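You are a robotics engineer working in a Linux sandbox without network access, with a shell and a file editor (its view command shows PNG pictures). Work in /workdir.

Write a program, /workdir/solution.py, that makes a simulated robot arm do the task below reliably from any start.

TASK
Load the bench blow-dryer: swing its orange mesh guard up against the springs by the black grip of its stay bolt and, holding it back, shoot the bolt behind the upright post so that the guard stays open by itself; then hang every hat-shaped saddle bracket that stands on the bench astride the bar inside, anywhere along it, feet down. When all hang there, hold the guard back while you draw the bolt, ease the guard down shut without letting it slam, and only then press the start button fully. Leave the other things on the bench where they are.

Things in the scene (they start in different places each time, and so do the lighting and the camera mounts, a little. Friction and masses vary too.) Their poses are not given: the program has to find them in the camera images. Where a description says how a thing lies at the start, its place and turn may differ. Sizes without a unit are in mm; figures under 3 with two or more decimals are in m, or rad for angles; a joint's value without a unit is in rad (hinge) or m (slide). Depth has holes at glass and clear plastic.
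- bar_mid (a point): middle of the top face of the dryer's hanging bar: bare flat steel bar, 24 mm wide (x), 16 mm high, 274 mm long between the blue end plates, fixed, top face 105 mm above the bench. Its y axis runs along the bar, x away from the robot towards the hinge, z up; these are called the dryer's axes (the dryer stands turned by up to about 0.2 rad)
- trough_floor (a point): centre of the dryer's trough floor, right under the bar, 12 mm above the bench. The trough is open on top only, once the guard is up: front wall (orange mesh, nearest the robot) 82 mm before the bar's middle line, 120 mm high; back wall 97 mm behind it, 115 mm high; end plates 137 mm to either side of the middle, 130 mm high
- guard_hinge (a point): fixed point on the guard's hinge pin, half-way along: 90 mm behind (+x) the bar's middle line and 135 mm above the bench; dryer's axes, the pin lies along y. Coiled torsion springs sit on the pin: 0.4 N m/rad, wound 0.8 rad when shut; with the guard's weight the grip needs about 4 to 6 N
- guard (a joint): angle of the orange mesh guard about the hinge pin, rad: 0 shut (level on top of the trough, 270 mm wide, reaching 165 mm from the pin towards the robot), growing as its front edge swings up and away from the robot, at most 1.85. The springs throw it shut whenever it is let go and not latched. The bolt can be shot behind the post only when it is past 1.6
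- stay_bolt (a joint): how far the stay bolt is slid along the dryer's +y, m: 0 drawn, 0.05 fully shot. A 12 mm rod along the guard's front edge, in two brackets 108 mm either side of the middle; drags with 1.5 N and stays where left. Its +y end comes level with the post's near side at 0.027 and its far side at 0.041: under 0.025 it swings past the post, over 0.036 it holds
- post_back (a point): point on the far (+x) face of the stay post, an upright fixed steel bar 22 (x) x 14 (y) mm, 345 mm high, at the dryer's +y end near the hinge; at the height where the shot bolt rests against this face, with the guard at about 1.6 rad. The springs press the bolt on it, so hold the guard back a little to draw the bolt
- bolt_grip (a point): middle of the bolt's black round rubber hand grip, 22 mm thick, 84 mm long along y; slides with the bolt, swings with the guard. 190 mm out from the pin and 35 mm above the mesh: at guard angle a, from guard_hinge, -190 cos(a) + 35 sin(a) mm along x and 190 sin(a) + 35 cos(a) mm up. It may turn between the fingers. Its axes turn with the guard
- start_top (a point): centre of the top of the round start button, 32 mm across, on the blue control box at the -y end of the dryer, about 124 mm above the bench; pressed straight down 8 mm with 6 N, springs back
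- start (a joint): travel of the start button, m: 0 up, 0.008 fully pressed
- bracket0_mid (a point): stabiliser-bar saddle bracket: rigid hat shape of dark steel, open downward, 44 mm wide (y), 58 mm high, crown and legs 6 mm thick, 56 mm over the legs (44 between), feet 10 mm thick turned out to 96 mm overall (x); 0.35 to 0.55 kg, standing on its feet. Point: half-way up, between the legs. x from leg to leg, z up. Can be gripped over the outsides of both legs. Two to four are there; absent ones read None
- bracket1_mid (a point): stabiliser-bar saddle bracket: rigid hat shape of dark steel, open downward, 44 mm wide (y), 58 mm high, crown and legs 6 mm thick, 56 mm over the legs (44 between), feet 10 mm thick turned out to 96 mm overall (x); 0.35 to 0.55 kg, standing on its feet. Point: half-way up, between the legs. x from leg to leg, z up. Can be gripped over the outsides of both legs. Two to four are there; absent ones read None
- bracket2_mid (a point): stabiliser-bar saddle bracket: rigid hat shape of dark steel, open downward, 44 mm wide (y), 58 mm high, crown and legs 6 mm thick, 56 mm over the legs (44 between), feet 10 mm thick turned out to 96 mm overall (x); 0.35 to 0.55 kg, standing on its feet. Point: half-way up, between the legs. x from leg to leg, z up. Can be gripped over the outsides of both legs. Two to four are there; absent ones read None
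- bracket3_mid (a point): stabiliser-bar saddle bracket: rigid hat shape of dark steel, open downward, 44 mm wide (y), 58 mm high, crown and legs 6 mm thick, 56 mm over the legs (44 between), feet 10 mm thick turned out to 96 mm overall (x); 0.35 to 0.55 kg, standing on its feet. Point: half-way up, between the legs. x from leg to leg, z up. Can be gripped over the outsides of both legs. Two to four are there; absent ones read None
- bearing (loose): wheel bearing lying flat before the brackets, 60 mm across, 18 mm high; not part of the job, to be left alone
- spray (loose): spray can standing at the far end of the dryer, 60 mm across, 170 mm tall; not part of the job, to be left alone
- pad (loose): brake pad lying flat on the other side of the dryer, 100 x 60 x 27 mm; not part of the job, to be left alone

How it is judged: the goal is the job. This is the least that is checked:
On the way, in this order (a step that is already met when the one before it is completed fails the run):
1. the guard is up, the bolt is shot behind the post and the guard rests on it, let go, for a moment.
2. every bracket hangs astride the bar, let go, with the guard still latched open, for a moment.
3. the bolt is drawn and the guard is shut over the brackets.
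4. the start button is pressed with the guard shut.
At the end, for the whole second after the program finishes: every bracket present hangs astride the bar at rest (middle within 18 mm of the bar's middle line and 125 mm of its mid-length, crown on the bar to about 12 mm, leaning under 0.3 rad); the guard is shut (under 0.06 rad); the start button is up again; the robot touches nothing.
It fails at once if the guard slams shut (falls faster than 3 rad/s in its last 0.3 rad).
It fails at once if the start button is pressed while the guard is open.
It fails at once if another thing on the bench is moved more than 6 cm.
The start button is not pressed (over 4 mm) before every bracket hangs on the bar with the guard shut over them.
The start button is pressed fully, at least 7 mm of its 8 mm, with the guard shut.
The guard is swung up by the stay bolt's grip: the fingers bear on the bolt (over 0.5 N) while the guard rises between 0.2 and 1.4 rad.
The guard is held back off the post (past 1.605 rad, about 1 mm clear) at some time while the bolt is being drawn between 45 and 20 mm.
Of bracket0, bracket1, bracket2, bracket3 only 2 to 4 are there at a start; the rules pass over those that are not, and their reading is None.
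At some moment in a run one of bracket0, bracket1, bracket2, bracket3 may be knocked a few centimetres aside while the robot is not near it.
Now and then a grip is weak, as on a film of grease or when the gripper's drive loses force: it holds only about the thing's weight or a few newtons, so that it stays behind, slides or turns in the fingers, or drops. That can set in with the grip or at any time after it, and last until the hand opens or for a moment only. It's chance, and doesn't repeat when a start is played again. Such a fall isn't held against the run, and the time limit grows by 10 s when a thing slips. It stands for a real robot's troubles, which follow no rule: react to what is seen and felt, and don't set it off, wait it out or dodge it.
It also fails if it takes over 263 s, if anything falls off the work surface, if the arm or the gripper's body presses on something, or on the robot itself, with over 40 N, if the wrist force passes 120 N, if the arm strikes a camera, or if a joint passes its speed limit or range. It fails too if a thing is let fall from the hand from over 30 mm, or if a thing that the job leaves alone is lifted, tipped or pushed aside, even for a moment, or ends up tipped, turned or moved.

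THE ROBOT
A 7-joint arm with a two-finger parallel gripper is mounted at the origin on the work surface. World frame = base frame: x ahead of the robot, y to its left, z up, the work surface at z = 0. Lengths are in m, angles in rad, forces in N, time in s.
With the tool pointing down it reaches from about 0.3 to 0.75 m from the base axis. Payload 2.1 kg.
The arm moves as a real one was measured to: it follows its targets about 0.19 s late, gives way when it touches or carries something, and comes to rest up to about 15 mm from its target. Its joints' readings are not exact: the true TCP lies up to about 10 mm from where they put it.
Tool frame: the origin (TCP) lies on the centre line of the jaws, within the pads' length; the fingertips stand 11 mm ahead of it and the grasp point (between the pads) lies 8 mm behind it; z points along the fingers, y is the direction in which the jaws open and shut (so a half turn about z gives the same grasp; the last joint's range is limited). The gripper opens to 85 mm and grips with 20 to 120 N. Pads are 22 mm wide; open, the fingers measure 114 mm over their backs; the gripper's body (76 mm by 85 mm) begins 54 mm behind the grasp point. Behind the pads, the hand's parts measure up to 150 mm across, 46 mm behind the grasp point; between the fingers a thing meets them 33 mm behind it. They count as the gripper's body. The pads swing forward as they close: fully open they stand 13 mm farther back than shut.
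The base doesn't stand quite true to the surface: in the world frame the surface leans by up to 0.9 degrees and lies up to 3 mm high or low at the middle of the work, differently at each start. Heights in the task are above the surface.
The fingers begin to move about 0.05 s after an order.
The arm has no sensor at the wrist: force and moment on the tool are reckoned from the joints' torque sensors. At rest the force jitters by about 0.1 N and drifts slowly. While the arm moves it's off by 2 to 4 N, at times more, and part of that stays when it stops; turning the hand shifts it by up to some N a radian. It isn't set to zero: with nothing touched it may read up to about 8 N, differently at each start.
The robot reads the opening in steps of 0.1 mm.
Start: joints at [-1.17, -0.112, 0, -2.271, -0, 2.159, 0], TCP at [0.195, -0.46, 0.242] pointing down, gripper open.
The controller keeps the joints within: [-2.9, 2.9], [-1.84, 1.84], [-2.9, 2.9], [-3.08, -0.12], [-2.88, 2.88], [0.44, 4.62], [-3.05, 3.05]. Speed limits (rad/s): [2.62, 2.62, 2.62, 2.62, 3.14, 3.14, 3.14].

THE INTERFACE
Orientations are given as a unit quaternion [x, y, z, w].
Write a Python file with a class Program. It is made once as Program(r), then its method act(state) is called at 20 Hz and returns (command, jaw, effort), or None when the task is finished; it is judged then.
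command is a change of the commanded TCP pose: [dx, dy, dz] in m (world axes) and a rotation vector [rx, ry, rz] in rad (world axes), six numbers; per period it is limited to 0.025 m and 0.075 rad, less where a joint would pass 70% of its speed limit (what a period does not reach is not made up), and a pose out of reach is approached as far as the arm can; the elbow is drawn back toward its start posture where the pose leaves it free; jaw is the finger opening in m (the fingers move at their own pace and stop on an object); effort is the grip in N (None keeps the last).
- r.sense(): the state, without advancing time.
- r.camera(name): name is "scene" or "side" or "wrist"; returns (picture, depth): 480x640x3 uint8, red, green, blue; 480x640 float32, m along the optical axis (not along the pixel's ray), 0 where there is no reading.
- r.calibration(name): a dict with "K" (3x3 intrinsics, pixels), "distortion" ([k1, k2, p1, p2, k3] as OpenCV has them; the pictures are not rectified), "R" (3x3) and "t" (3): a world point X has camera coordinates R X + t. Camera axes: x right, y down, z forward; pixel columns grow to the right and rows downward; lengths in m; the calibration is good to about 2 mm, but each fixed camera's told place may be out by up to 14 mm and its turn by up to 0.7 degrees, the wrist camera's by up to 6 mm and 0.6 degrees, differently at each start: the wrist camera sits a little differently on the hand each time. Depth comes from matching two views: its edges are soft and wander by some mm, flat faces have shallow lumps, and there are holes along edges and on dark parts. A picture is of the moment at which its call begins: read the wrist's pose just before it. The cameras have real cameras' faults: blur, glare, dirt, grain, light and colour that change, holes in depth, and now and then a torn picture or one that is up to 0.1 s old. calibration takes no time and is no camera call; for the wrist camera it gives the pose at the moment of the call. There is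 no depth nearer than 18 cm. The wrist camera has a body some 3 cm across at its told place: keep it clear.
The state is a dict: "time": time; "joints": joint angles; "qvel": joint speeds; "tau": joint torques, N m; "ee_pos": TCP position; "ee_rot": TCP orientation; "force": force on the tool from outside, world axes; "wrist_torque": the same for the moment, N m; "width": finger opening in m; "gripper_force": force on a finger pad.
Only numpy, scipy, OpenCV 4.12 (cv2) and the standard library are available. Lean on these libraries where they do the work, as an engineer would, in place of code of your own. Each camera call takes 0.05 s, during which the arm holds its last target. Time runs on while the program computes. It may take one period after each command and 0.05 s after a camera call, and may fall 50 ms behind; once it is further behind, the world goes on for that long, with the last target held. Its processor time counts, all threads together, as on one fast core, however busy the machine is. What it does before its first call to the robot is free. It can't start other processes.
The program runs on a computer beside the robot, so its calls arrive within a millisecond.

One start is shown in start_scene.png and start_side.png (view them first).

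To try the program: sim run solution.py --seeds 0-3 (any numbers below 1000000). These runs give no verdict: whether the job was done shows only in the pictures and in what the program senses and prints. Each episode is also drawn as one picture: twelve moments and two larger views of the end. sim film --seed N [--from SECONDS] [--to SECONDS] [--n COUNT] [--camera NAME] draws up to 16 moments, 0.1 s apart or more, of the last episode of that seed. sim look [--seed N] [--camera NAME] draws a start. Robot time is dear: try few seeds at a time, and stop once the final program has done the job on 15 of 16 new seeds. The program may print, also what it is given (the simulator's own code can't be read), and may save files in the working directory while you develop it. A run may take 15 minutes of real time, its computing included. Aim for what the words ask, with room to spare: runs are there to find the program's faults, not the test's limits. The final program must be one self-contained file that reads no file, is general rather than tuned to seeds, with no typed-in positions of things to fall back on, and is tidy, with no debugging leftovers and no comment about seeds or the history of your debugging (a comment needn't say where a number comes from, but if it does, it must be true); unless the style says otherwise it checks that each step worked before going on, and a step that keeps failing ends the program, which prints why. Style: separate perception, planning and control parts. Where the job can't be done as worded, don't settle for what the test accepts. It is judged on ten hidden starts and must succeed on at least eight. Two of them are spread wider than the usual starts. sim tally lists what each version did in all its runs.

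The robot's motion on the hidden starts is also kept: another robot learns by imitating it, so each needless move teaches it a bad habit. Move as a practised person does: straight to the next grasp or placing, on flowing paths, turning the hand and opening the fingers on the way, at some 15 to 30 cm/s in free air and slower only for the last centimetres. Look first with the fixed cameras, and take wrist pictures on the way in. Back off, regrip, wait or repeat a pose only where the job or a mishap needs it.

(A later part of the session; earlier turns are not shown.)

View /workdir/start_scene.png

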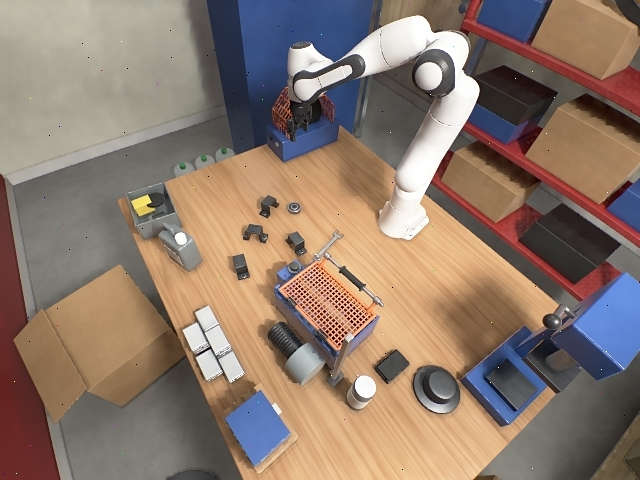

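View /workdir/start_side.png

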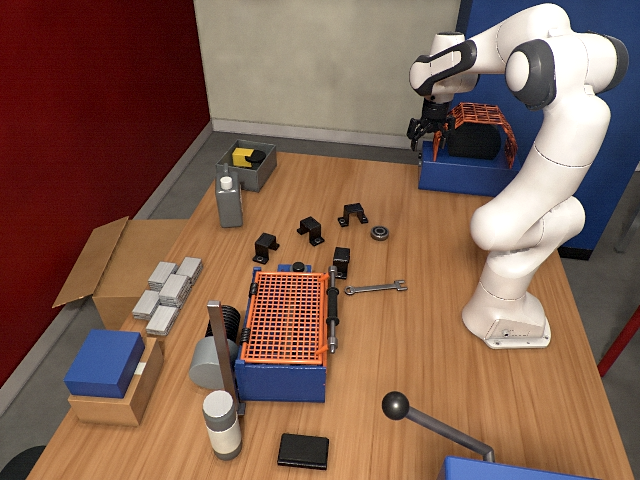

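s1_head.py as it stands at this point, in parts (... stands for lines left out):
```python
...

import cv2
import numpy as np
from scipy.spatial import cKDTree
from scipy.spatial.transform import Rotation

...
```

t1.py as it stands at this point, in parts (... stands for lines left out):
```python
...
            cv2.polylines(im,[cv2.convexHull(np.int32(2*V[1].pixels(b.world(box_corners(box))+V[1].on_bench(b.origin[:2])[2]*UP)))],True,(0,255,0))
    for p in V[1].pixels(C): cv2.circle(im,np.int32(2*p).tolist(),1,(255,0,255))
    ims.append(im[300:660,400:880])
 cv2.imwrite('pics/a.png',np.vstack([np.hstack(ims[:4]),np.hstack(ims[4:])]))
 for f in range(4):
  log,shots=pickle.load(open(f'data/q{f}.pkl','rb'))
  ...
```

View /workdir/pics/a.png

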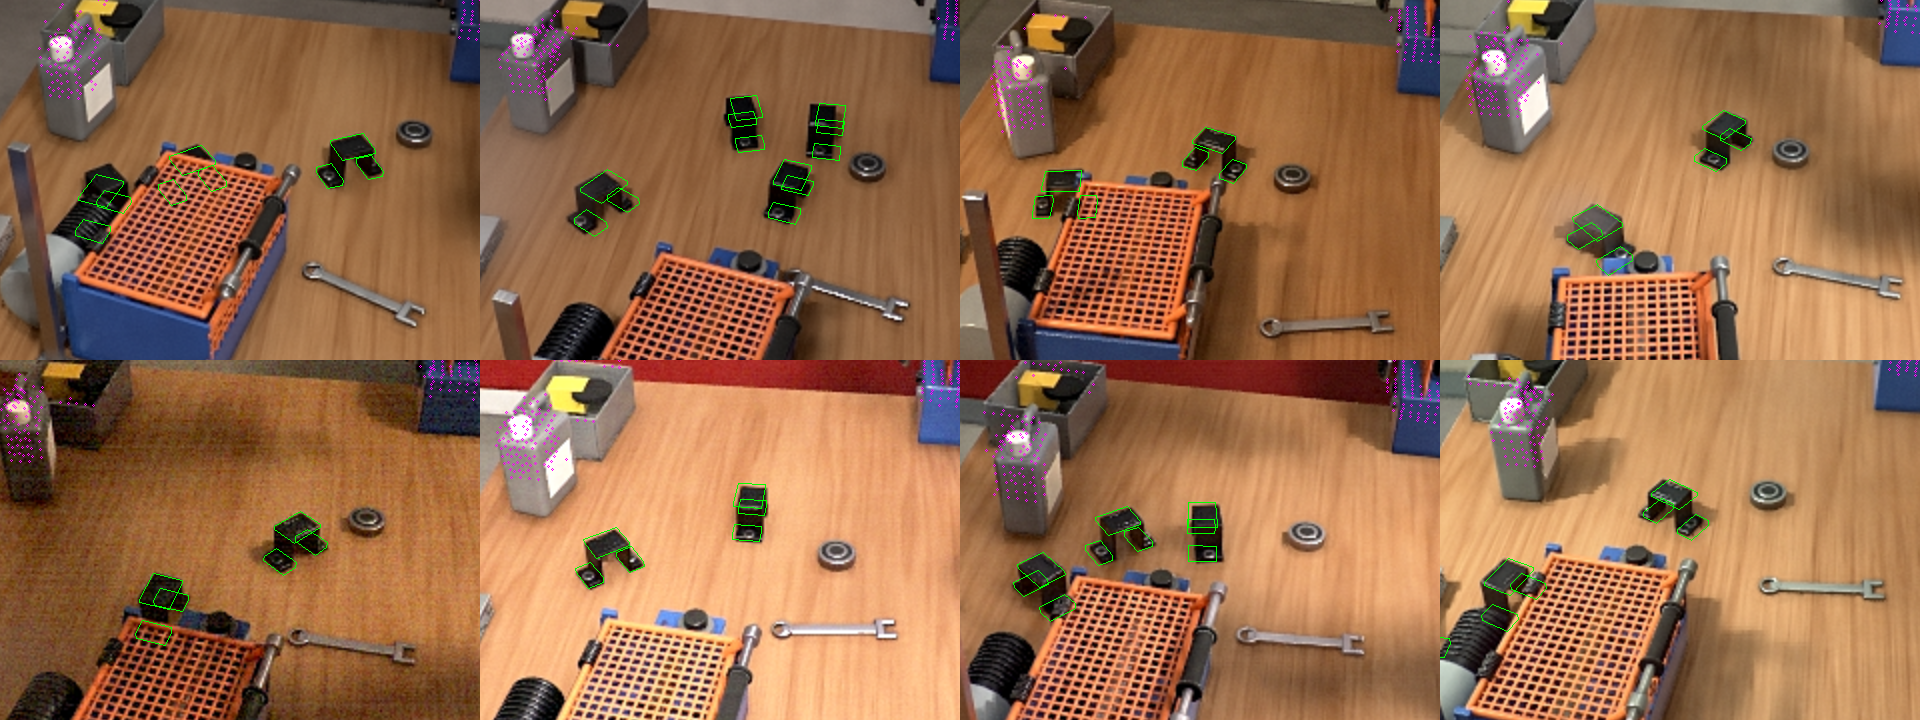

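```bash
cd /workdir; python3 - <<'E'
s=open('s2_perc.py').read()
def rep(a,b):
    global s
    assert a in s,a
    s=s.replace(a,b)
rep('''def fit_face(view''','''@lru_cache(maxsize=None)
def face_bank(size):
    """Yaws, spectra of the face's masks at those yaws, and its area in cells."""
    yaws = np.arange(36) * np.pi / 36 if len(size) == 2 else np.zeros(1)
    masks = np.zeros((len(yaws), *FFT_SHAPE), np.float32)
    for mask, yaw in zip(masks, yaws):
        kernel = face_kernel(size, yaw, CELL)
        mask[:len(kernel), :len(kernel)] = kernel
    return yaws, fft.rfft2(np.roll(masks, -(len(kernel) // 2), (1, 2))), kernel.sum()


def fit_face(view''')
rep('''    yaws = np.arange(36) * np.pi / 36 if len(size) == 2 else np.zeros(1)
    kernels = [face_kernel(size, yaw, CELL) for yaw in yaws]
    score = np.stack([cv2.filter2D(votes, -1, k, borderType=cv2.BORDER_CONSTANT) for k in kernels])
    area = kernels[0].sum()
''','''    yaws, spectra, area = face_bank(size)
    score = fft.irfft2(spectra * fft.rfft2(votes, FFT_SHAPE), FFT_SHAPE)[:, :len(votes), :len(votes)]
''')
rep("CELL = 0.002\n","CELL = 0.002\nFFT_SHAPE = (80, 80)\n")
rep('''@lru_cache(maxsize=None)
def face_kernel''','def face_kernel')
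rep('''        votes = votes + rasterise(view.feet(orange), 1.0, centre, half, cell)
    votes = cv2.morphologyEx(votes, cv2.MORPH_CLOSE, np.ones((5, 5), np.uint8))
''','''        grid = rasterise(view.crossings(orange, HINGE[2]), 1.0, centre, half, cell)
        votes = votes + cv2.morphologyEx(grid, cv2.MORPH_CLOSE, np.ones((5, 5), np.uint8)) / len(views)
''')
rep("votes - 0.5, -1, k","votes - 0.35, -1, k")
rep("score.max() - 0.02)","score.max() - 0.01)")
rep('''    def pixels(self''','''    def crossings(self, chosen, level):
        """The (x, y) on the bench under the places where some points' rays cross a height."""
        eye = self.frame.origin
        above = eye[2] - self.on_bench(eye[:2])[2]
        share = (above - level) / (above - self.height[chosen, None])
        return eye[:2] + (self.points[chosen, :2] - eye[:2]) * share - level * self.normal[:2]

    def pixels(self''')
rep("[:, 1] < 0.03) & ~on","[:, 1] < -0.08) & ~on")
rep("(radius < 0.86)","(radius < 0.84)")
rep('''    found = []
    yaws = np.arange(18) * np.pi / 18
    for spot in spots:
        scores, places = zip(*(match_outline(view, spot, yaws) for view in views))''','''    found = []
    yaws = np.arange(18) * np.pi / 18
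    for spot in spots:
        scores, places = zip(*(match_outline(view, spot, yaws, dryer) for view in views))''')
rep("def match_outline(view, spot, yaws):","def match_outline(view, spot, yaws, dryer):")
rep('''    steps = view.pixels(base + np''','''    for box in (TROUGH, CONTROL_BOX, BLOWER):
        hull = cv2.convexHull(np.int32(view.pixels(dryer.world(box_corners(box)) + base[2] * UP) - middle + half))
        cv2.fillConvexPoly(dark, hull, 0)
    steps = view.pixels(base + np''')
rep("> 0.35:\n            xy","> 0.25:\n            xy")
open('s2_perc.py','w').write(s)
s=open('s1_head.py').read()
rep("from scipy.spatial import cKD","from scipy import fft\nfrom scipy.spatial import cKD")
open('s1_head.py','w').write(s)
E
cat > s3_plan.py <<'E'
# ======================================================================================
# Planning
# ======================================================================================

# Modified Denavit-Hartenberg rows (a, d, alpha) of the arm, and the TCP's distance from the last joint.
LINKS = ((0, 0.333, 0), (0, 0, -np.pi / 2), (0, 0.316, np.pi / 2), (0.0825, 0, np.pi / 2),
         (-0.0825, 0.384, -np.pi / 2), (0, 0, np.pi / 2), (0.088, 0, np.pi / 2))
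TOOL_LENGTH = 0.2694
# Joint ranges that plans keep to: clear of the limits, the stretched elbow and the straight wrist.
EASY_LOW = np.array([-2.6, -1.5, -2.6, -2.93, -2.0, 0.8, -2.85])
EASY_HIGH = np.array([2.6, 1.5, 2.6, -0.75, 2.0, 2.95, 2.85])
# Spheres (x, y, z, radius) that cover the forearm, the wrist and the hand, in their own axes.
FOREARM = np.array([(0, 0.03, 0, 0.052), (0, 0.08, 0, 0.053), (0, 0.09, -0.06, 0.042), (0, 0.085, -0.12, 0.038),
                    (0, 0.06, -0.18, 0.048), (0, 0.01, -0.24, 0.062)])
WRIST = np.array([(0, 0, 0.01, 0.05), (0.045, 0, 0.01, 0.05), (0.088, 0.035, 0, 0.048), (0.088, -0.01, 0, 0.047)])
HAND = np.array([(0, 0, -0.19, 0.047), (0.042, 0.042, -0.185, 0.032), (0, 0, -0.135, 0.043), (0, 0, -0.098, 0.043),
                 (-0.067, 0, -0.131, 0.022)]
                + [(0, side * y, z, r) for side in (-1, 1) for y, z, r in
                   ((0.056, -0.056, 0.019), (0.050, -0.078, 0.021), (0.026, -0.07, 0.026), (0.050, -0.033, 0.013),
                    (0.046, -0.012, 0.011))])

FAST, STEADY, SLOW, FEELING = 0.29, 0.17, 0.08, 0.04     # m/s
ACCELERATION = 0.8
TURN_LEVER = 0.22                   # metres of travel that a radian of turning counts as
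GRASP_HEIGHT = 0.029                # TCP above the feet of a bracket in the hand
CARRY_HEIGHT = 0.200                # TCP above the bench; clears the dryer even if the bracket has slid
LOOK_HEIGHT = 0.150                 # TCP above the bench; brackets are still within depth range
HOLD_BACK_ANGLE = 1.70
GRIP_DEPTH = 0.012                  # the bolt's grip behind the TCP
SLOTS = (-0.09, -0.03, 0.03, 0.09)  # places along the bar


def link_frames(q):
    """Frames (n, 7, 4, 4) of the links, for n sets of joint angles."""
    frames, chain = np.empty((len(q), 7, 4, 4)), np.eye(4)
    for i, (a, d, alpha) in enumerate(LINKS):
        c, s, ca, sa = np.cos(q[:, i]), np.sin(q[:, i]), np.cos(alpha), np.sin(alpha)
        step = np.zeros((len(q), 4, 4))
        step[:, 0, 0], step[:, 1, 0], step[:, 2, 0] = c, s * ca, s * sa
        step[:, 0, 1], step[:, 1, 1], step[:, 2, 1] = -s, c * ca, c * sa
        step[:, :, 2], step[:, :, 3] = (0, -sa, ca, 0), (a, -sa * d, ca * d, 1)
        frames[:, i] = chain = chain @ step
    return frames


def tcp_and_jacobian(frames):
    axes, origins = frames[:, :, :3, 2], frames[:, :, :3, 3]
    tcp = origins[:, 6] + TOOL_LENGTH * axes[:, 6]
    return tcp, np.concatenate([np.cross(axes, tcp[:, None] - origins), axes], 2).transpose(0, 2, 1)


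def solve_joints(poses):
    """Link frames for hand poses with the elbow upright, and whether each is in easy reach."""
    heading = np.arctan2(poses[:, 1], poses[:, 0])
    q = np.tile([0, 0.2, 0, -2.1, 0, 2.3, 0], (len(poses), 1))
    q[:, 0], q[:, 6] = heading, heading + np.pi / 2 - poses[:, 5]
    wanted = hand_rotation(poses)
    for _ in range(8):
        frames = link_frames(q)
        tcp, jacobian = tcp_and_jacobian(frames)
        jacobian[:, :, 2] = 0
        turn = Rotation.from_matrix(wanted @ frames[:, 6, :3, :3].transpose(0, 2, 1)).as_rotvec()
        error = np.hstack([poses[:, :3] - tcp, turn])
        normal = jacobian @ jacobian.transpose(0, 2, 1) + 1e-4 * np.eye(6)
        step = (jacobian.transpose(0, 2, 1) @ np.linalg.solve(normal, error[..., None]))[..., 0]
        q = q + step / np.maximum(1, np.abs(step).max(1, keepdims=True) / 0.6)
    return frames, (np.abs(error).max(1) < 0.003) & ((q > EASY_LOW) & (q < EASY_HIGH)).all(1)


class Obstacles:
    """The open dryer, the tall clutter and the standing brackets."""

    def __init__(self, dryer, clutter, brackets):
        self.dryer, self.clutter, self.brackets = dryer, clutter, brackets

    def clearance(self, poses):
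        """Least gap between the arm and the obstacles at each hand pose; low where it is out of reach."""
        frames, reachable = solve_joints(poses)
        centres, radii = [], []
        for link, spheres, ahead in ((4, FOREARM, 0), (5, WRIST, 0), (6, HAND, TOOL_LENGTH)):
            local = spheres[:, :3] + ahead * UP
            centres.append(local @ frames[:, link, :3, :3].transpose(0, 2, 1) + frames[:, link, None, :3, 3])
            radii.append(spheres[:, 3])
        centres = np.concatenate(centres, 1)
        gap = box_distance(self.dryer.local(centres), OPEN_DRYER)
        gap = np.minimum(gap, self.clutter.query(centres, distance_upper_bound=0.12)[0] - 0.005)
        for bracket in self.brackets:
            gap = np.minimum(gap, box_distance(bracket.local(centres), BRACKET))
        gap = np.minimum(gap, centres[..., 2] - self.dryer.origin[2] + 0.015)
        return (gap - np.concatenate(radii)).min(1) - 0.1 * ~reachable


def pose_length(change):
    return np.hypot(np.linalg.norm(change[..., :3], axis=-1), TURN_LEVER * np.linalg.norm(change[..., 3:], axis=-1))


def round_corners(start, legs):
    """Dense poses along legs of (pose, speed, corner radius), with the speed allowed at each."""
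    points, speeds, radii = [start], [legs[0][1]], [0.0]
    for pose, speed, radius in legs:
        if pose_length(pose - points[-1]) > 1e-4:
            points.append(pose)
            speeds.append(speed)
            radii.append(radius)
    if len(points) == 1:
        return np.array([start, legs[-1][0]]), np.array([SLOW, SLOW])
    points = np.array(points)
    lengths = pose_length(np.diff(points, axis=0))
    radii = np.r_[radii[:-1], 0]
    room = np.minimum(1, lengths / np.maximum(radii[:-1] + radii[1:], 1e-9))
    radii[1:-1] *= np.minimum(room[:-1], room[1:])
    poses, limits = [start[None]], [speeds[:1]]
    for i in range(1, len(points)):
        entry = points[i] + (points[i - 1] - points[i]) * radii[i] / lengths[i - 1]
        count = int(pose_length(entry - poses[-1][-1]) / 0.003) + 2
        poses.append(np.linspace(poses[-1][-1], entry, count + 1)[1:])
        limits.append(np.full(count, speeds[i]))
        if radii[i] > 0:
            leave = points[i] + (points[i + 1] - points[i]) * radii[i] / lengths[i]
            u = np.linspace(0, 1, int(radii[i] / 0.002) + 6)[1:, None]
            poses.append((1 - u) ** 2 * entry + 2 * u * (1 - u) * points[i] + u ** 2 * leave)
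            limits.append(speeds[i] + (speeds[i + 1] - speeds[i]) * u[:, 0])
    return np.vstack(poses), np.concatenate(limits)


class Trajectory:
    """Dense poses, timed to keep within their speed limits and a gentle acceleration."""

    def __init__(self, poses, limits, start_speed=0.0):
        keep = np.r_[True, pose_length(np.diff(poses, axis=0)) > 1e-6]
        keep[-1] |= keep.sum() == 1
        self.poses, speed = poses[keep], np.array(limits[keep], float)
        change = np.diff(self.poses, axis=0)
        steps = np.maximum(pose_length(change), 1e-6)
        bend = np.linalg.norm(np.diff(change[:, :3] / steps[:, None], axis=0), axis=1) * 2 / (steps[1:] + steps[:-1])
        speed[1:-1] = np.minimum(speed[1:-1], np.sqrt(ACCELERATION / np.maximum(bend, 1e-6)))
        speed[0], speed[-1] = start_speed, 0
        reach = 2 * ACCELERATION * np.r_[0, np.cumsum(steps)]
        rising = np.minimum.accumulate(speed ** 2 - reach) + reach
        falling = np.minimum.accumulate((speed ** 2 + reach)[::-1])[::-1] - reach
        speed = np.sqrt(np.maximum(np.minimum(rising, falling), 0))
        self.times = np.r_[0, np.cumsum(2 * steps / np.maximum(speed[1:] + speed[:-1], 0.01))]

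    def at(self, time):
        return np.array([np.interp(time, self.times, column) for column in self.poses.T])

    def time_near(self, pose):
        return self.times[np.linalg.norm(self.poses[:, :3] - pose[:3], axis=1).argmin()]

    def bend(self, change, now, duration):
        """Blend a change of pose into what is left."""
        duration = max(min(duration, self.times[-1] - now), 1e-3)
        self.poses = self.poses + smoothstep((self.times - now) / duration)[:, None] * change


class GuardSwing:
    """Hand poses that hold the bolt's grip. The hand leans with its fingers towards the hinge as far as
    the arm easily allows, so that the springs bear on a pad instead of pulling the grip out."""

    def __init__(self, dryer):
        self.dryer = dryer
        self.pitch_shut = self.pitch_open = 0.0
        self.pitch_shut = self._first_reachable(np.arange(-0.6, 0.01, 0.05), [
            backed_off(self.pose(0), 0), self.pose(0.4), moved(self.pose(0), [-0.035, 0, 0.09])])
        self.pitch_open = self._first_reachable(np.arange(-0.1, -0.71, -0.05), [
            self.pose(HOLD_BACK_ANGLE + 0.05, BOLT_TRAVEL + 0.01), moved(self.pose(LATCH_ANGLE, BOLT_TRAVEL), 0.06 * UP)])

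    @staticmethod
    def _first_reachable(pitches, poses):
        trials = np.tile(poses, (len(pitches), 1, 1))
        trials[:, :, 4] = pitches[:, None]
        good = solve_joints(trials.reshape(-1, 6))[1].reshape(len(pitches), -1).all(1)
        return pitches[good.argmax()] if good.any() else pitches[-1]

    def pose(self, angle, slide=0.0):
        pitch = self.pitch_shut + (self.pitch_open - self.pitch_shut) * smoothstep((angle - 0.4) / 1.2)
        pose = np.r_[self.dryer.world(grip_centre(angle, slide)), 0, pitch, self.dryer.yaw]
        return backed_off(pose, -GRIP_DEPTH)

    def locate(self, pose):
        """Guard angle and bolt slide that go with a hand pose."""
        x, slide, z = self.dryer.local(backed_off(pose, GRIP_DEPTH)[:3]) - HINGE
        return np.arctan2(z, -x) - np.arctan2(GRIP_ABOVE, GRIP_OUT), slide

    def arc(self, start, angles, speeds, slide):
        """Dense poses from the hand's present pose through guard angles, with the speed allowed at each."""
        fine = np.linspace(angles[0], angles[-1], int(abs(angles[-1] - angles[0]) / 0.025) + 4)
        poses = np.array([self.pose(angle, slide) for angle in fine])
        poses += (start - poses[0]) * smoothstep(np.linspace(1, 0, len(fine)))[:, None]
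        order = np.argsort(angles)
        return poses, np.interp(fine, np.array(angles)[order], np.array(speeds)[order])

    def tangent(self, angle):
        return self.dryer.axes @ grip_tangent(angle)


def holding_pose(feet, roll, yaw):
    """Hand pose that holds a bracket over its legs, given the point between its feet."""
    depth = 0.012                                       # the hand rolls about the middle of its pads
    return backed_off(np.r_[feet + (GRASP_HEIGHT + depth) * UP, roll, 0, yaw], -depth)


def at_height(pose, height):
    """The pose drawn back along the fingers, but less slanted, up to a height."""
    way = UP - hand_rotation(pose)[:, 2]
    return moved(pose, way * (height - pose[2]) / way[2])


def plan_grasp(bracket, slots, obstacles, yaw_now):
    """Choose how to take a bracket and where to hang it: (grasp pose, slot).

    The plain grasp from above is best. Near the dryer the hand may have to roll, or go half round.
    """
    dryer = obstacles.dryer
    best = (np.inf, None, None)
    for rolls in ((0.0,), (0.2, -0.2, 0.35, -0.35), (0.5, -0.5, 0.65, -0.65)):
        options = [(roll, yaw) for roll in rolls for yaw in wrap_half(bracket.yaw) + np.pi * np.arange(-1, 2)
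                   if -2.2 < yaw < 3.9]
        grasps = np.array([holding_pose(bracket.origin, *option) for option in options])
        way_up = np.array([[at_height(g, g[2] + rise) for rise in (0, 0.04, 0.08, 0.125, 0.17)] for g in grasps])
        gaps = obstacles.clearance(way_up.reshape(-1, 6)).reshape(len(options), -1).min(1)
        hangs = np.array([hang_pose(dryer, slot, roll) for roll in rolls for slot in slots])
        hang_gaps = dict(zip(rolls, obstacles.clearance(hangs).reshape(len(rolls), -1)))
        for (roll, yaw), grasp, gap in zip(options, grasps, gaps):
            tight = np.maximum(0.009 - hang_gaps[roll], 0) * 200 + 0.02 * np.arange(len(slots))
            turning = abs(yaw - yaw_now) + abs(yaw - dryer.yaw)
            cost = 0.25 * turning + 1.5 * abs(roll) + 100 * max(0.022 - gap, 0) + tight.min()
            if cost < best[0]:
                best = (cost, grasp, slots[tight.argmin()])
        if best[0] < 0.9:
            break
    return best[1:]


def hang_pose(dryer, slot, roll):
    return holding_pose(dryer.world([0, slot, HUNG_FEET]), roll, dryer.yaw)


def plan_transit(start, goal, obstacles):
    """Legs from one raised pose to another: the shortest of a few ways that clears the open guard."""
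    dryer = obstacles.dryer
    a, b = dryer.local(start[:3]), dryer.local(goal[:3])
    outer = a if a[1] < b[1] else b
    ways = [[]]
    for y in (-0.17, -0.23, -0.29):
        mouth, corner = [-0.005, y], [outer[0], y - 0.02]
        ways += [[mouth], [corner], [corner, mouth] if outer is a else [mouth, corner]]
    ways.sort(key=lambda way: np.linalg.norm(np.diff([a[:2], *way, b[:2]], axis=0), axis=1).sum())
    enough = min(0.025, obstacles.clearance(np.array([start, goal])).min() - 0.003)
    best = (-np.inf, None)
    for way in ways:
        run = np.cumsum(np.linalg.norm(np.diff([a[:2], *way, b[:2]], axis=0), axis=1))
        for late in (1, 3):
            legs = []
            for xy, share in zip(way, run / max(run[-1], 1e-6)):
                # With late > 1 the hand keeps its height and its turn longer while near the dryer.
                share = share ** late if outer is b else 1 - (1 - share) ** late
                via = start + (goal - start) * share
                via[:2] = dryer.world([*xy, a[2]])[:2]
                legs.append((via, FAST, 0.09))
            poses = round_corners(start, legs + [(goal, FAST, 0)])[0]
            gap = obstacles.clearance(poses[::max(1, len(poses) // 14)]).min()
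            if gap > best[0]:
                best = (gap, legs)
            if gap >= enough:
                return legs
            if not way:
                break
    return best[1]


E
cat > s4_ctl.py <<'E'
# ======================================================================================
# Control
# ======================================================================================

PERIOD = 0.05
LAG_TIMES = np.linspace(0.13, 0.35, 5)      # the hand is expected at the mean of its references this long ago
# Identified from free motion: how each joint's lag differs from the common one, and its friction band.
JOINT_LAG = np.array([-0.035, 0.035, -0.03, 0.025, 0, -0.01, -0.02])
JOINT_FRICTION = np.array([0.004, 0.008, 0.002, 0.007, 0.011, 0.015, 0.014])
TRIM_RATE = 2.5


class Arm:
    """Follows trajectories, making up for the joints' friction and trimming out what error is left."""

    def __init__(self, state):
        self.state, self.time = state, state['time']
        self.sent_position, self.sent_rotation = state['ee_pos'].copy(), Rotation.from_quat(state['ee_rot'])
        self.pose = hand_pose(self.sent_position, self.sent_rotation.as_matrix())
        self.reference = self.pose.copy()
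        self.history = deque([np.r_[self.time, self.reference]], 12)
        self.forces = deque([state['force']], 12)
        self.trajectory, self.clock, self.wait_at = None, 0.0, np.inf
        self.velocity = np.zeros(6)
        self.error, self.trim = np.zeros(6), np.zeros(6)
        self.trim_axes = np.eye(3)                      # projects onto the directions in which position is trimmed
        self.joint_speed, self.joint_sense = np.zeros(7), np.zeros(7)
        self.jaw, self.effort = JAW_OPEN, 40.0

    @property
    def force(self):
        return np.mean(list(self.forces)[-3:], 0)

    @property
    def settled_force(self):
        return np.mean(self.forces, 0)

    @property
    def width(self):
        return self.state['width']

    @property
    def time_left(self):
        return 0.0 if self.trajectory is None else self.trajectory.times[-1] - self.clock

    def distance_to(self, pose):
        return np.linalg.norm(self.pose[:3] - pose[:3])

    def follow(self, poses, limits):
        self.trajectory = Trajectory(poses, limits, pose_length(self.velocity))
        self.clock, self.wait_at = 0.0, np.inf

    def move(self, legs):
        """Start along legs of (pose, speed, corner radius), flowing on from the present motion."""
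        speed = pose_length(self.velocity)
        if speed > 0.05:
            lead = self.velocity * speed / (2 * ACCELERATION)
            legs = [(self.reference + lead, max(speed, legs[0][1]), 0.9 * pose_length(lead))] + legs
        self.follow(*round_corners(self.reference, legs))

    def bend(self, change, duration=0.5):
        if self.time_left > 0.15:
            self.trajectory.bend(change, self.clock, duration)
        else:
            self.move([(self.trajectory.poses[-1] + change, SLOW, 0)])

    def stop(self, direction=None):
        """Stop the reference; against a contact, bring it back along the direction to where the hand is."""
        self.trajectory, self.velocity = None, np.zeros(6)
        if direction is not None:
            self.reference = moved(self.reference, direction * (direction @ (self.pose - self.reference)[:3]))
            self.history = deque([np.r_[self.time, self.reference]], 12)

    def free_except(self, *directions):
        """Stop trimming along directions in which the hand is held or about to be."""
        self.trim_axes = np.eye(3) - sum((np.outer(d, d) for d in directions), np.zeros((3, 3)))

    def observe(self, state):
        self.state = state
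        self.pose = hand_pose(state['ee_pos'], Rotation.from_quat(state['ee_rot']).as_matrix())
        self.forces.append(state['force'])

    def command(self, now):
        dt, self.time = np.clip(now - self.time, PERIOD, 2.2 * PERIOD), now
        before = self.reference
        if self.trajectory is not None:
            self.clock += dt * np.clip((self.wait_at - self.clock) / 0.2, 0, 1)
            self.reference = self.trajectory.at(self.clock)
        self.velocity = (self.reference - before) / dt
        self._update_trim(dt)
        self.history.append(np.r_[now, self.reference])
        rotation = Rotation.from_matrix(hand_rotation(self.reference))
        turn = (rotation * Rotation.from_matrix(hand_rotation(before)).inv()).as_rotvec()
        offset = self.trim + self._friction_lead(np.r_[(self.reference - before)[:3], turn], dt)
        step = self.reference[:3] + offset[:3] - self.sent_position
        turn = (Rotation.from_rotvec(offset[3:]) * rotation * self.sent_rotation.inv()).as_rotvec()
        step *= min(1, 0.0245 / max(np.linalg.norm(step), 1e-9))
        turn *= min(1, 0.074 / max(np.linalg.norm(turn), 1e-9))
        self.sent_position = self.sent_position + step
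        self.sent_rotation = Rotation.from_rotvec(turn) * self.sent_rotation
        return np.r_[step, turn], self.jaw, self.effort

    def _update_trim(self, dt):
        past = np.array(self.history).T
        expected = np.array([np.interp(self.state['time'] - LAG_TIMES, past[0], row).mean() for row in past[1:]])
        turn = Rotation.from_matrix(hand_rotation(expected) @ hand_rotation(self.pose).T).as_rotvec()
        self.error = np.r_[(expected - self.pose)[:3], turn]
        self.trim += TRIM_RATE * dt * np.r_[self.trim_axes @ self.error[:3], turn]
        limit = np.repeat([0.03, 0.1], 3)
        self.trim = np.clip(self.trim, -limit, limit)

    def _friction_lead(self, change, dt):
        """Offset of the target that leads each joint by what its friction and lag will hold back."""
        jacobian = tcp_and_jacobian(link_frames(self.state['joints'][None]))[1][0]
        step = jacobian.T @ np.linalg.solve(jacobian @ jacobian.T + 1e-3 * np.eye(6), change)
        self.joint_speed += 0.5 * (step / dt - self.joint_speed)
        self.joint_sense = np.clip(self.joint_sense + step / 0.008, -1, 1)
        return jacobian @ (JOINT_FRICTION * self.joint_sense + JOINT_LAG * self.joint_speed)


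E
cat > s5_task.py <<'E'
# ======================================================================================
# Task
# ======================================================================================

GRIP_JAW, GRIP_EFFORT = 0.046, 35.0
HANG_JAW, BRACKET_EFFORT = 0.072, 80.0
PICTURE_GAP = 0.25
TRIES = 4


class Program:
    """The job as a generator that yields once per control period while the arm runs on."""

    def __init__(self, r):
        face_bank(CROWN_SIZE)
        face_bank((BUTTON_SIZE,))
        self.robot = r
        self.fixed = [Camera(r, name, 1) for name in ('scene', 'side')]
        self.wrist = Camera(r, 'wrist', 2)
        self.arm = Arm(r.sense())
        self.plane = np.zeros(3)        # the bench, as last seen from the wrist
        self.picture_time = -np.inf
        self.dryer = self.swing = self.clutter = None
        self.brackets = []              # landmarks of the brackets on the bench
        self.hung = []                  # places of the brackets along the bar
        self.button = Landmark()
        self.latched_pose = None
        self.steps = self.job()

    def act(self, state):
        self.arm.observe(state)
        try:
            next(self.steps)
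        except StopIteration:
            return None
        except Failure as failure:
            print(f'Stopped at {state["time"]:.1f} s: {failure}')
            return None
        return self.arm.command(self.robot.sense()['time'])

    def say(self, text):
        print(f'{self.now:5.1f} s  {text}')

    @property
    def now(self):
        return self.arm.state['time']

    def job(self):
        self.survey()
        yield from self.take_shut_grip()
        yield from self.open_and_latch()
        yield from self.hang_all()
        yield from self.take_open_grip()
        yield from self.unlatch_and_shut()
        yield from self.press_start()

    # ---- looking -----------------------------------------------------------------------

    def fixed_views(self):
        views = [camera.take() for camera in self.fixed]
        return [view for view in views if view.find_bench(np.zeros(3), self.dryer)]

    def survey(self):
        any(self.wrist.calibrate_on_fingers() for _ in range(TRIES))
        for _ in range(TRIES):
            views = self.fixed_views()
            self.dryer = dryer_from_afar(views) if views else None
            if self.dryer is not None:
                break
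        else:
            raise Failure('the dryer is not to be seen')
        self.brackets = [Landmark(frame) for frame in brackets_from_afar(views, self.dryer)]
        self.clutter = cKDTree(find_clutter(views, self.dryer))
        self.say(f'found the dryer and {len(self.brackets)} brackets')

    def glance(self, gap=PICTURE_GAP):
        """A wrist view, if the last is old enough. Brackets and the button are noted in passing."""
        if self.now - self.picture_time < gap - 0.01:
            return None
        self.picture_time = self.now
        view = self.wrist.take()
        if view.find_bench(self.plane, self.dryer):
            self.plane = view.plane
        if self.arm.width > 0.065 or self.swing is not None and not self.hung:
            self.note_brackets(find_brackets(view, self.dryer))
        button = find_button(view, self.dryer)
        if button is not None:
            self.button.add(Frame.standing(button, 0), self.now)
        return view

    def note_brackets(self, frames):
        pairs = sorted((np.linalg.norm(frame.origin[:2] - mark.frame.origin[:2]), i, j)
                       for i, frame in enumerate(frames) for j, mark in enumerate(self.brackets))
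        unmatched, free = set(range(len(frames))), set(range(len(self.brackets)))
        for distance, i, j in pairs:
            if distance < 0.09 and i in unmatched and j in free:
                self.brackets[j].add(frames[i], self.now)
                unmatched.remove(i)
                free.remove(j)
        for i in unmatched:
            self.brackets.append(Landmark())
            self.brackets[-1].add(frames[i], self.now)

    def obstacles(self, but=None):
        return Obstacles(self.dryer, self.clutter, [mark.frame for mark in self.brackets if mark is not but])

    # ---- small moves -------------------------------------------------------------------

    def wait(self, seconds, until=lambda: False):
        end = self.now + seconds
        while self.now < end - 0.01 and not until():
            yield
        return until()

    def arrive(self, within):
        """Run the trajectory out, until the hand is near its end."""
        goal = self.arm.trajectory.poses[-1]
        while self.arm.time_left > 0:
            yield
        return (yield from self.wait(0.8, lambda: self.arm.distance_to(goal) < within))

    def feel(self, direction, threshold, rest=None):
        """Run the trajectory until something pushes back against the direction. False if nothing does."""
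        arm = self.arm
        rest = arm.settled_force if rest is None else rest
        end = self.now + max(arm.time_left, 0) + 0.5
        while self.now < end:
            if (rest - arm.force) @ direction > threshold:
                return True
            yield
        return False

    def close_on(self, size, effort):
        """Shut the fingers. True if they stop on something of that size."""
        arm = self.arm
        arm.jaw, arm.effort = 0.0, effort
        widths = deque([np.inf] * 3, 3)
        end = self.now + 1.5
        while self.now < end and (max(widths) - min(widths) > 0.0008 or arm.state['gripper_force'] < 2):
            yield
            widths.append(arm.width)
        return abs(arm.width - size) < 0.005

    def let_go(self, jaw):
        self.arm.jaw = jaw
        yield from self.wait(0.8, lambda: self.arm.width > jaw - 0.005)
        self.arm.free_except()

    # ---- the guard ---------------------------------------------------------------------

    def take_shut_grip(self):
        """Fly to the bolt's grip, fixing the dryer's place on the way in, and close on it."""
        arm = self.arm
        mark = Landmark(self.dryer)
        swing = GuardSwing(self.dryer)
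        for attempt in range(TRIES):
            grasp = swing.pose(0)
            look = backed_off(grasp, 0.105)
            above = moved(backed_off(grasp, 0.145 + 0.015 * attempt), -0.02 * self.dryer.axes[:, 1])
            arm.move([(above, FAST, 0.07), (backed_off(grasp, 0.035), 0.13, 0.01), (grasp, SLOW, 0)])
            arm.wait_at = arm.trajectory.time_near(backed_off(grasp, 0.06))
            mark.confirmed_at, deadline = -np.inf, self.now + arm.wait_at + 1.5
            while self.now < deadline and (mark.confirmed_at < 0 or arm.distance_to(grasp) > 0.125):
                near = arm.distance_to(look) < 0.15
                view = self.glance(0.15 if near else 0.4)
                found = dryer_from_bolt(view, self.dryer) if view is not None and near else None
                if found is not None:
                    mark.add(found, self.now)
                    self.dryer = swing.dryer = mark.frame
                    arm.bend(swing.pose(0) - grasp)
                    grasp = swing.pose(0)
                yield
            if mark.confirmed_at < 0:
                continue
            arm.wait_at, arm.jaw = np.inf, GRIP_JAW + 0.006
            yield from self.arrive(0.004)
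            if (yield from self.close_on(0.022, GRIP_EFFORT)):
                self.swing = swing
                return
            yield from self.let_go(GRIP_JAW)
            arm.move([(backed_off(grasp, 0.06), STEADY, 0)])
            yield from self.arrive(0.02)
            arm.jaw = JAW_OPEN
        raise Failure("could not take hold of the bolt's grip")

    def swing_guard(self, angles, speeds, leave=0.0):
        """Carry the grip along its arc to the last of the angles, trimming only along the arc."""
        arm, swing = self.arm, self.swing
        angle, slide = swing.locate(arm.reference)
        arm.follow(*swing.arc(arm.reference, [angle, *angles], [speeds[0], *speeds], slide))
        while arm.time_left > leave:
            tangent = swing.tangent(swing.locate(arm.pose)[0])
            arm.free_except(np.cross(tangent, self.dryer.axes[:, 1]))
            if arm.width < 0.014:
                raise Failure("the bolt's grip slid out of the fingers")
            yield

    def slide_bolt(self, sense):
        """Slide the bolt to its end stop. Returns how far the hand went, or 0 if no stop was felt."""
        arm = self.arm
        way = sense * self.dryer.axes[:, 1]
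        start, rest = arm.pose.copy(), arm.settled_force
        arm.move([(moved(arm.reference, way * (BOLT_TRAVEL - 0.004)), 0.10, 0.002),
                  (moved(arm.reference, way * (BOLT_TRAVEL + 0.055)), FEELING, 0)])
        stopped = yield from self.feel(way, 9.0, rest)
        arm.stop(way)
        return (arm.pose - start)[:3] @ way if stopped else 0.0

    def open_and_latch(self):
        arm, swing = self.arm, self.swing
        yield from self.swing_guard([0.15, 1.5, HOLD_BACK_ANGLE], [0.12, 0.2, 0.15])
        for attempt in range(TRIES):
            yield from self.wait(0.6, lambda: swing.locate(arm.pose)[0] > HOLD_BACK_ANGLE - 0.03)
            travel = yield from self.slide_bolt(1)
            self.say(f'shot the bolt by {travel * 1000:.0f} mm')
            if swing.locate(arm.pose)[1] > 0.04 and (yield from self.rest_on_post()):
                self.say(f'the guard rests on the post at {swing.locate(arm.pose)[0]:.2f} rad')
                self.latched_pose = arm.pose.copy()
                yield from self.let_go(GRIP_JAW - 0.004)
                return
            yield from self.slide_bolt(-1)
            yield from self.swing_guard([HOLD_BACK_ANGLE + 0.03 * (attempt + 1)], [SLOW])
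        yield from self.shut_guard()
        raise Failure('the bolt does not latch behind the post')

    def rest_on_post(self):
        """Ease the guard forward until the post takes the springs' load off the hand."""
        arm, swing = self.arm, self.swing
        way = -swing.tangent(LATCH_ANGLE)
        rest = arm.settled_force
        yield from self.swing_guard([LATCH_ANGLE + 0.03, LATCH_ANGLE - 0.16], [0.06, FEELING], leave=np.inf)
        held = yield from self.feel(way, 8.0, rest)
        arm.stop(way)
        return held and swing.locate(arm.pose)[0] > LATCH_ANGLE - 0.08

    def take_open_grip(self):
        arm = self.arm
        grasp = self.swing.pose(*self.swing.locate(self.latched_pose))
        grasp[:3] = self.latched_pose[:3]
        above = backed_off(grasp, 0.06)
        for attempt in range(TRIES):
            legs = [(above, FAST, 0.045), (grasp, SLOW, 0)]
            if attempt == 0:
                rise = self.dryer.local(arm.reference[:3]) * [1, 0.5, 0] + [0, BOLT_TRAVEL / 2, 0.385]
                legs.insert(0, (np.r_[self.dryer.world(rise), (arm.reference[3:] + grasp[3:]) / 2], FAST, 0.07))
            arm.move(legs)
            yield from self.wait(3.0, lambda: arm.pose[2] > self.dryer.origin[2] + 0.2)
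            arm.jaw = GRIP_JAW - 0.002
            yield from self.arrive(0.003)
            if (yield from self.close_on(0.022, GRIP_EFFORT)):
                return
            yield from self.let_go(GRIP_JAW)
        raise Failure("could not take hold of the bolt's grip again")

    def unlatch_and_shut(self):
        arm, swing = self.arm, self.swing
        for attempt in range(TRIES):
            angle = HOLD_BACK_ANGLE + 0.03 * attempt
            yield from self.swing_guard([angle], [SLOW])
            yield from self.wait(0.8, lambda: swing.locate(arm.pose)[0] > angle - 0.035)
            travel = yield from self.slide_bolt(-1)
            self.say(f'drew the bolt by {travel * 1000:.0f} mm')
            if swing.locate(arm.pose)[1] < 0.012:
                return (yield from self.shut_guard())
        raise Failure('the bolt cannot be drawn')

    def shut_guard(self):
        """Lower the guard until the trough takes its load, and only then let go."""
        arm, swing = self.arm, self.swing
        yield from self.swing_guard([1.5, 0.5, 0.12, 0.02, -0.16], [0.15, 0.2, 0.09, FEELING, FEELING], leave=1.35)
        way = -swing.tangent(0)
        arm.free_except(way, np.cross(way, self.dryer.axes[:, 1]))
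        landed = yield from self.feel(way, 9.0)
        angle = swing.locate(arm.pose)[0]
        arm.stop(way)
        if not landed or angle > 0.07:
            raise Failure(f'the guard does not come to rest on the trough (at {angle:.2f} rad)')
        self.say(f'the guard is shut at {angle:.2f} rad')
        yield from self.let_go(GRIP_JAW)

    # ---- the brackets ------------------------------------------------------------------

    def hang_all(self):
        exit_pose = backed_off(self.arm.reference, 0.06)
        while self.brackets:
            here = self.dryer.origin
            mark = min(self.brackets, key=lambda m: np.linalg.norm(m.frame.origin - here))
            plan = yield from self.fetch(mark, exit_pose)
            if plan is None:
                raise Failure('could not take a bracket')
            self.brackets.remove(mark)
            yield from self.hang(*plan)
            exit_pose = self.above_bar(self.arm.reference)

    def above_bar(self, pose):
        return np.r_[pose[:2], self.dryer.origin[2] + CARRY_HEIGHT, pose[3:]]

    def free_slots(self):
        return [slot for slot in SLOTS if all(abs(slot - along) > 0.05 for along in self.hung)]

    def fetch(self, mark, exit_pose):
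        """Go to a bracket, looking at it on the way down, and close on it. Returns (grasp, slot) or None."""
        arm = self.arm
        arm.move([(exit_pose, STEADY, 0)])
        yield
        planned = mark.frame
        grasp, slot = plan_grasp(planned, self.free_slots(), self.obstacles(mark), arm.reference[5])
        yield
        above = at_height(grasp, planned.origin[2] + CARRY_HEIGHT)
        transit = plan_transit(exit_pose, above, self.obstacles(mark))
        self.descend([(exit_pose, 0.22, 0.035)] + transit, grasp, planned)
        deadline, seen_from = self.now + arm.wait_at + 1.5, np.inf
        while mark.confirmed_at < seen_from:
            if self.now > deadline:
                return None
            local = self.dryer.local(arm.pose[:3])
            if local[1] < -0.15 or local[2] > 0.355:
                arm.jaw = JAW_OPEN
            near = np.linalg.norm((arm.pose - above)[:2]) < 0.09
            if near:
                seen_from = min(seen_from, self.now)
            self.glance(0.15 if near else 0.35)
            if mark.frame is not planned:
                change = np.r_[mark.frame.origin - planned.origin, 0, 0, wrap_half(mark.frame.yaw - planned.yaw)]
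                planned = mark.frame
                if pose_length(change) < 0.03:
                    arm.bend(change)
                    grasp, above = grasp + change, above + change
                else:
                    yield
                    grasp, slot = plan_grasp(planned, self.free_slots(), self.obstacles(mark), arm.reference[5])
                    above = at_height(grasp, planned.origin[2] + CARRY_HEIGHT)
                    yield
                    self.descend(plan_transit(arm.reference, above, self.obstacles(mark)), grasp, planned)
                    deadline = self.now + arm.wait_at + 1.5
            yield
        arm.wait_at = np.inf
        yield from self.arrive(0.005)
        if not (yield from self.close_on(CROWN_SIZE[0], BRACKET_EFFORT)):
            return None
        return grasp, slot

    def descend(self, legs, grasp, bracket):
        """Start along the legs and down to a grasp, but not below where the bracket can still be seen."""
        arm, bench = self.arm, bracket.origin[2]
        arm.move(legs + [(at_height(grasp, bench + CARRY_HEIGHT), FAST, 0.06),
                         (at_height(grasp, grasp[2] + 0.03), STEADY, 0.01), (grasp, SLOW, 0)])
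        arm.wait_at = arm.trajectory.time_near(at_height(grasp, bench + 0.125))

    def hang(self, grasp, slot):
        """Carry the held bracket over the bar, lower it astride until the bar takes it, and let go."""
        arm = self.arm
        lifted = at_height(grasp, self.dryer.origin[2] + CARRY_HEIGHT)
        arm.move([(lifted, 0.22, 0)])
        yield
        seat = hang_pose(self.dryer, slot, grasp[3])
        above = self.above_bar(seat)
        transit = plan_transit(lifted, above, self.obstacles())
        arm.move([(lifted, 0.22, 0.05)] + transit + [(above, FAST, 0.045), (moved(seat, 0.025 * UP), 0.13, 0.01),
                                                     (moved(seat, 0.004 * UP), SLOW, 0.002), (moved(seat, -0.02 * UP), FEELING, 0)])
        offsets = []
        while arm.distance_to(seat) > 0.085:
            if arm.width < 0.04:
                raise Failure('dropped')
            if arm.distance_to(above) < 0.07:
                view = self.glance(0.15)
                offset = None if view is None else bar_offset(view, self.dryer, self.hung)
                if offset is not None:
                    print('bar', (offset * 1000).round(1))
            yield
        arm.free_except(UP)
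        landed = yield from self.feel(-UP, 6.0)
        self.say(f'landed {landed} {(self.dryer.local(arm.pose[:3]) - self.dryer.local(seat[:3])).round(4)}')
        arm.stop(-UP)
        yield from self.let_go(HANG_JAW)
        self.hung.append(slot)

    # ---- the button --------------------------------------------------------------------

    def press_start(self):
        arm = self.arm
        if self.button.frame is None:
            raise Failure('the start button was not seen')
        top = np.r_[self.button.frame.origin + TIP_AHEAD * UP, 0, 0, self.dryer.yaw]
        clear = backed_off(arm.reference, 0.05)
        above = moved(top, 0.085 * UP)
        arm.move([(clear, STEADY, 0.025), (above, FAST, 0.04), (moved(top, 0.01 * UP), 0.13, 0.004),
                  (moved(top, -0.045 * UP), FEELING, 0)])
        yield from self.wait(2.0, lambda: arm.distance_to(clear) < 0.02)
        arm.jaw = 0.0
        yield from self.wait(5.0, lambda: arm.distance_to(top) < 0.02)
        arm.free_except(UP)
        pressed = yield from self.feel(-UP, 16.0)
        depth = top[2] - arm.pose[2]
        self.say(f'pressed {pressed} {depth}')
        arm.stop(-UP)
        arm.move([(moved(top, 0.05 * UP), STEADY, 0)])
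        arm.free_except()
        yield from self.arrive(0.01)
E
cat > devtail.py <<'E'

import pickle as _pk, os as _os, time as _tm
_P=Program
class _R:
    def __init__(s,r,shots): s.r=r;s.shots=shots
    def sense(s): return s.r.sense()
    def calibration(s,n): return s.r.calibration(n)
    def camera(s,n):
        st=s.r.sense();c=s.r.calibration(n);im,z=s.r.camera(n);s.shots.append((n,st,c,im,z));return im,z
class Program(_P):
    def __init__(s,r):
        s.log=[];s.shots=[];super().__init__(_R(r,s.shots))
    def dump(s):
        i=0
        while _os.path.exists(f'data/r{i}.pkl'): i+=1
        s.idx=getattr(s,'idx',i)
        _pk.dump(dict(log=s.log,shots=s.shots,dryer=None if s.dryer is None else (s.dryer.origin,s.dryer.axes),shift=s.wrist.shift),open(f'data/r{s.idx}.pkl','wb'));print('log',s.idx)
    def act(s,st):
        t=_tm.process_time()
        try: o=super().act(st)
        except Exception:
            s.dump();raise
        a=s.arm;s.log.append((st,a.reference.copy(),a.error.copy(),a.trim.copy(),a.pose.copy(),_tm.process_time()-t))
        if o is None: s.dump()
        return o
E
cat > mk.sh <<'E'
cat s1_head.py s2_perc.py s3_plan.py s4_ctl.py s5_task.py > solution.py; cp solution.py sol.py; cat solution.py devtail.py > dev.py
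E
cat > pl.py <<'E'
import sys,pickle,numpy as np
from plot import plot
d=pickle.load(open(f'data/r{sys.argv[1]}.pkl','rb'));L=d['log'];o,A=d['dryer']
if len(sys.argv)>2: L=[l for l in L if float(sys.argv[2])<=l[0]['time']<=float(sys.argv[3])]
t=np.array([l[0]['time'] for l in L]);p=np.array([l[4] for l in L]);P=(p[:,:3]-o)@A
v=np.linalg.norm(np.gradient(P,t,axis=0),axis=1)
plot([('p local',t,P),('speed, dt',t,np.c_[v,np.minimum(np.r_[.05,np.diff(t)],.3)]),('err mm',t,np.array([l[2][:3] for l in L])@A*1e3),('trim',t,np.array([l[3][:3] for l in L])@A*1e3),('rot err',t,[l[2][3:] for l in L]),('F',t,np.array([l[0]['force'] for l in L])@A),('w mm, gf',t,[(l[0]['width']*1e3,l[0]['gripper_force']) for l in L]),('q',t,[l[0]['joints'] for l in L])],'pics/a.png',W=1800,H=190)
E
sh mk.sh; OMP_NUM_THREADS=1 OPENBLAS_NUM_THREADS=1 python3 t1.py | grep -v '^  '; sim run dev.py --seeds 1
```

```text
0 [0.5178 0.0289 0.    ] -0.15 [array([ 0.34 , -0.288,  0.524]), array([ 0.579, -0.208,  0.698]), array([ 0.692, -0.136, -1.047])] 1250 0.12 0.24
1 [0.4718 0.2298 0.    ] -0.13 [array([ 0.376, -0.368, -1.571]), array([ 0.42 , -0.202,  1.396]), array([ 0.517, -0.364, -1.222]), array([ 0.696, -0.121,  1.047])] 1290 0.12 0.29
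2 [0.5373 0.0567 0.    ] 0.05 [array([ 0.485, -0.317, -0.349]), array([ 0.695, -0.171,  0.175])] 1282 0.11 0.19
3 [0.4856 0.2533 0.    ] 0.17 [array([ 0.443, -0.307,  1.047]), array([ 0.596, -0.055, -0.698])] 1395 0.1 0.22
4 [0.4983 0.2162 0.    ] -0.12 [array([ 0.388, -0.234,  0.873]), array([ 0.565, -0.068,  1.222])] 1339 0.11 0.22
5 [0.5158 0.2125 0.    ] -0.06 [array([ 0.469, -0.317, -1.571]), array([ 0.669, -0.169,  0.698])] 1274 0.1 0.22
6 [0.5332 0.1332 0.    ] 0.01 [array([ 0.491, -0.272, -1.396]), array([ 0.618, -0.232,  0.698]), array([ 0.701, -0.099, -0.698])] 1346 0.11 0.22
7 [0.5377 0.1513 0.    ] -0.09 [array([ 0.51 , -0.238, -0.524]), array([ 0.705, -0.02 ,  1.222]), array([ 0.825,  0.066, -1.222])] 1350 0.11 0.24
0 [0.5223 0.0283 0.    ] -0.13692307692307712 True [-0.0025 -0.0053  0.0013]
1 [0.4858 0.2535 0.    ] 0.1738461538461536 True [ 0.0034 -0.0044 -0.0002]
2 [0.5119 0.2124 0.    ] -0.03212121212121234 True [-0.0023  0.0029 -0.0017]
3 [0.5001 0.2154 0.    ] -0.13840000000000022 True [-0.0009  0.0007 -0.0042]
seed 1: stopped at 34.26 s: the program stopped with an error, or used up its computing time (34.26 s, 0.31 s of it while the program computed)
  peaks (forces smoothed over 0.04 s; joint_speed as a share of its limit): {'wrist_N': 28.27, 'joint_speed': 0.5}
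  printed:
    Traceback (most recent call last):
      File "/workdir/dev.py", line 1342, in act
        if o is None: s.dump()
                      ~~~~~~^^
      File "/workdir/dev.py", line 1335, in dump
        _pk.dump(dict(log=s.log,shots=s.shots,dryer=None if s.dryer is None else (s.dryer.origin,s.dryer.axes),shift=s.wrist.shift),open(f'data/r{s.idx}.pkl','wb'));print('log',s.idx)
        ~~~~~~~~^^^^^^^^^^^^^^^^^^^^^^^^^^^^^^^^^^^^^^^^^^^^^^^^^^^^^^^^^^^^^^^^^^^^^^^^^^^^^^^^^^^^^^^^^^^^^^^^^^^^^^^^^^^^^^^^^^^^^^^^^^^^^^^^^^^^^^^^^^^^^^^^^^^^
    OSError: [Errno 27] File too large
      0.1 s  found the dryer and 2 brackets
      8.1 s  shot the bolt by 51 mm
      8.8 s  the guard rests on the post at 1.59 rad
    bar [ 4.2  0.  -2.5]
    bar [ 1.3  0.  -0.8]
    bar [ 4.1  0.  -1.6]
    bar [ 2.8  0.  -8. ]
     16.7 s  landed True [ 0.0018 -0.0006  0.0009]
    bar [ 3.5  0.  -1.4]
    bar [ 4.   0.  -0.9]
    bar [ 4.   0.  -0.7]
     25.8 s  landed True [ 0.0056 -0.0009  0.0017]
     31.7 s  drew the bolt by 51 mm
    Stopped at 34.3 s: the guard does not come to rest on the trough (at 0.08 rad)
seed 1 drawn, picture: /workdir/pics/film_13_1.png
1 run
```

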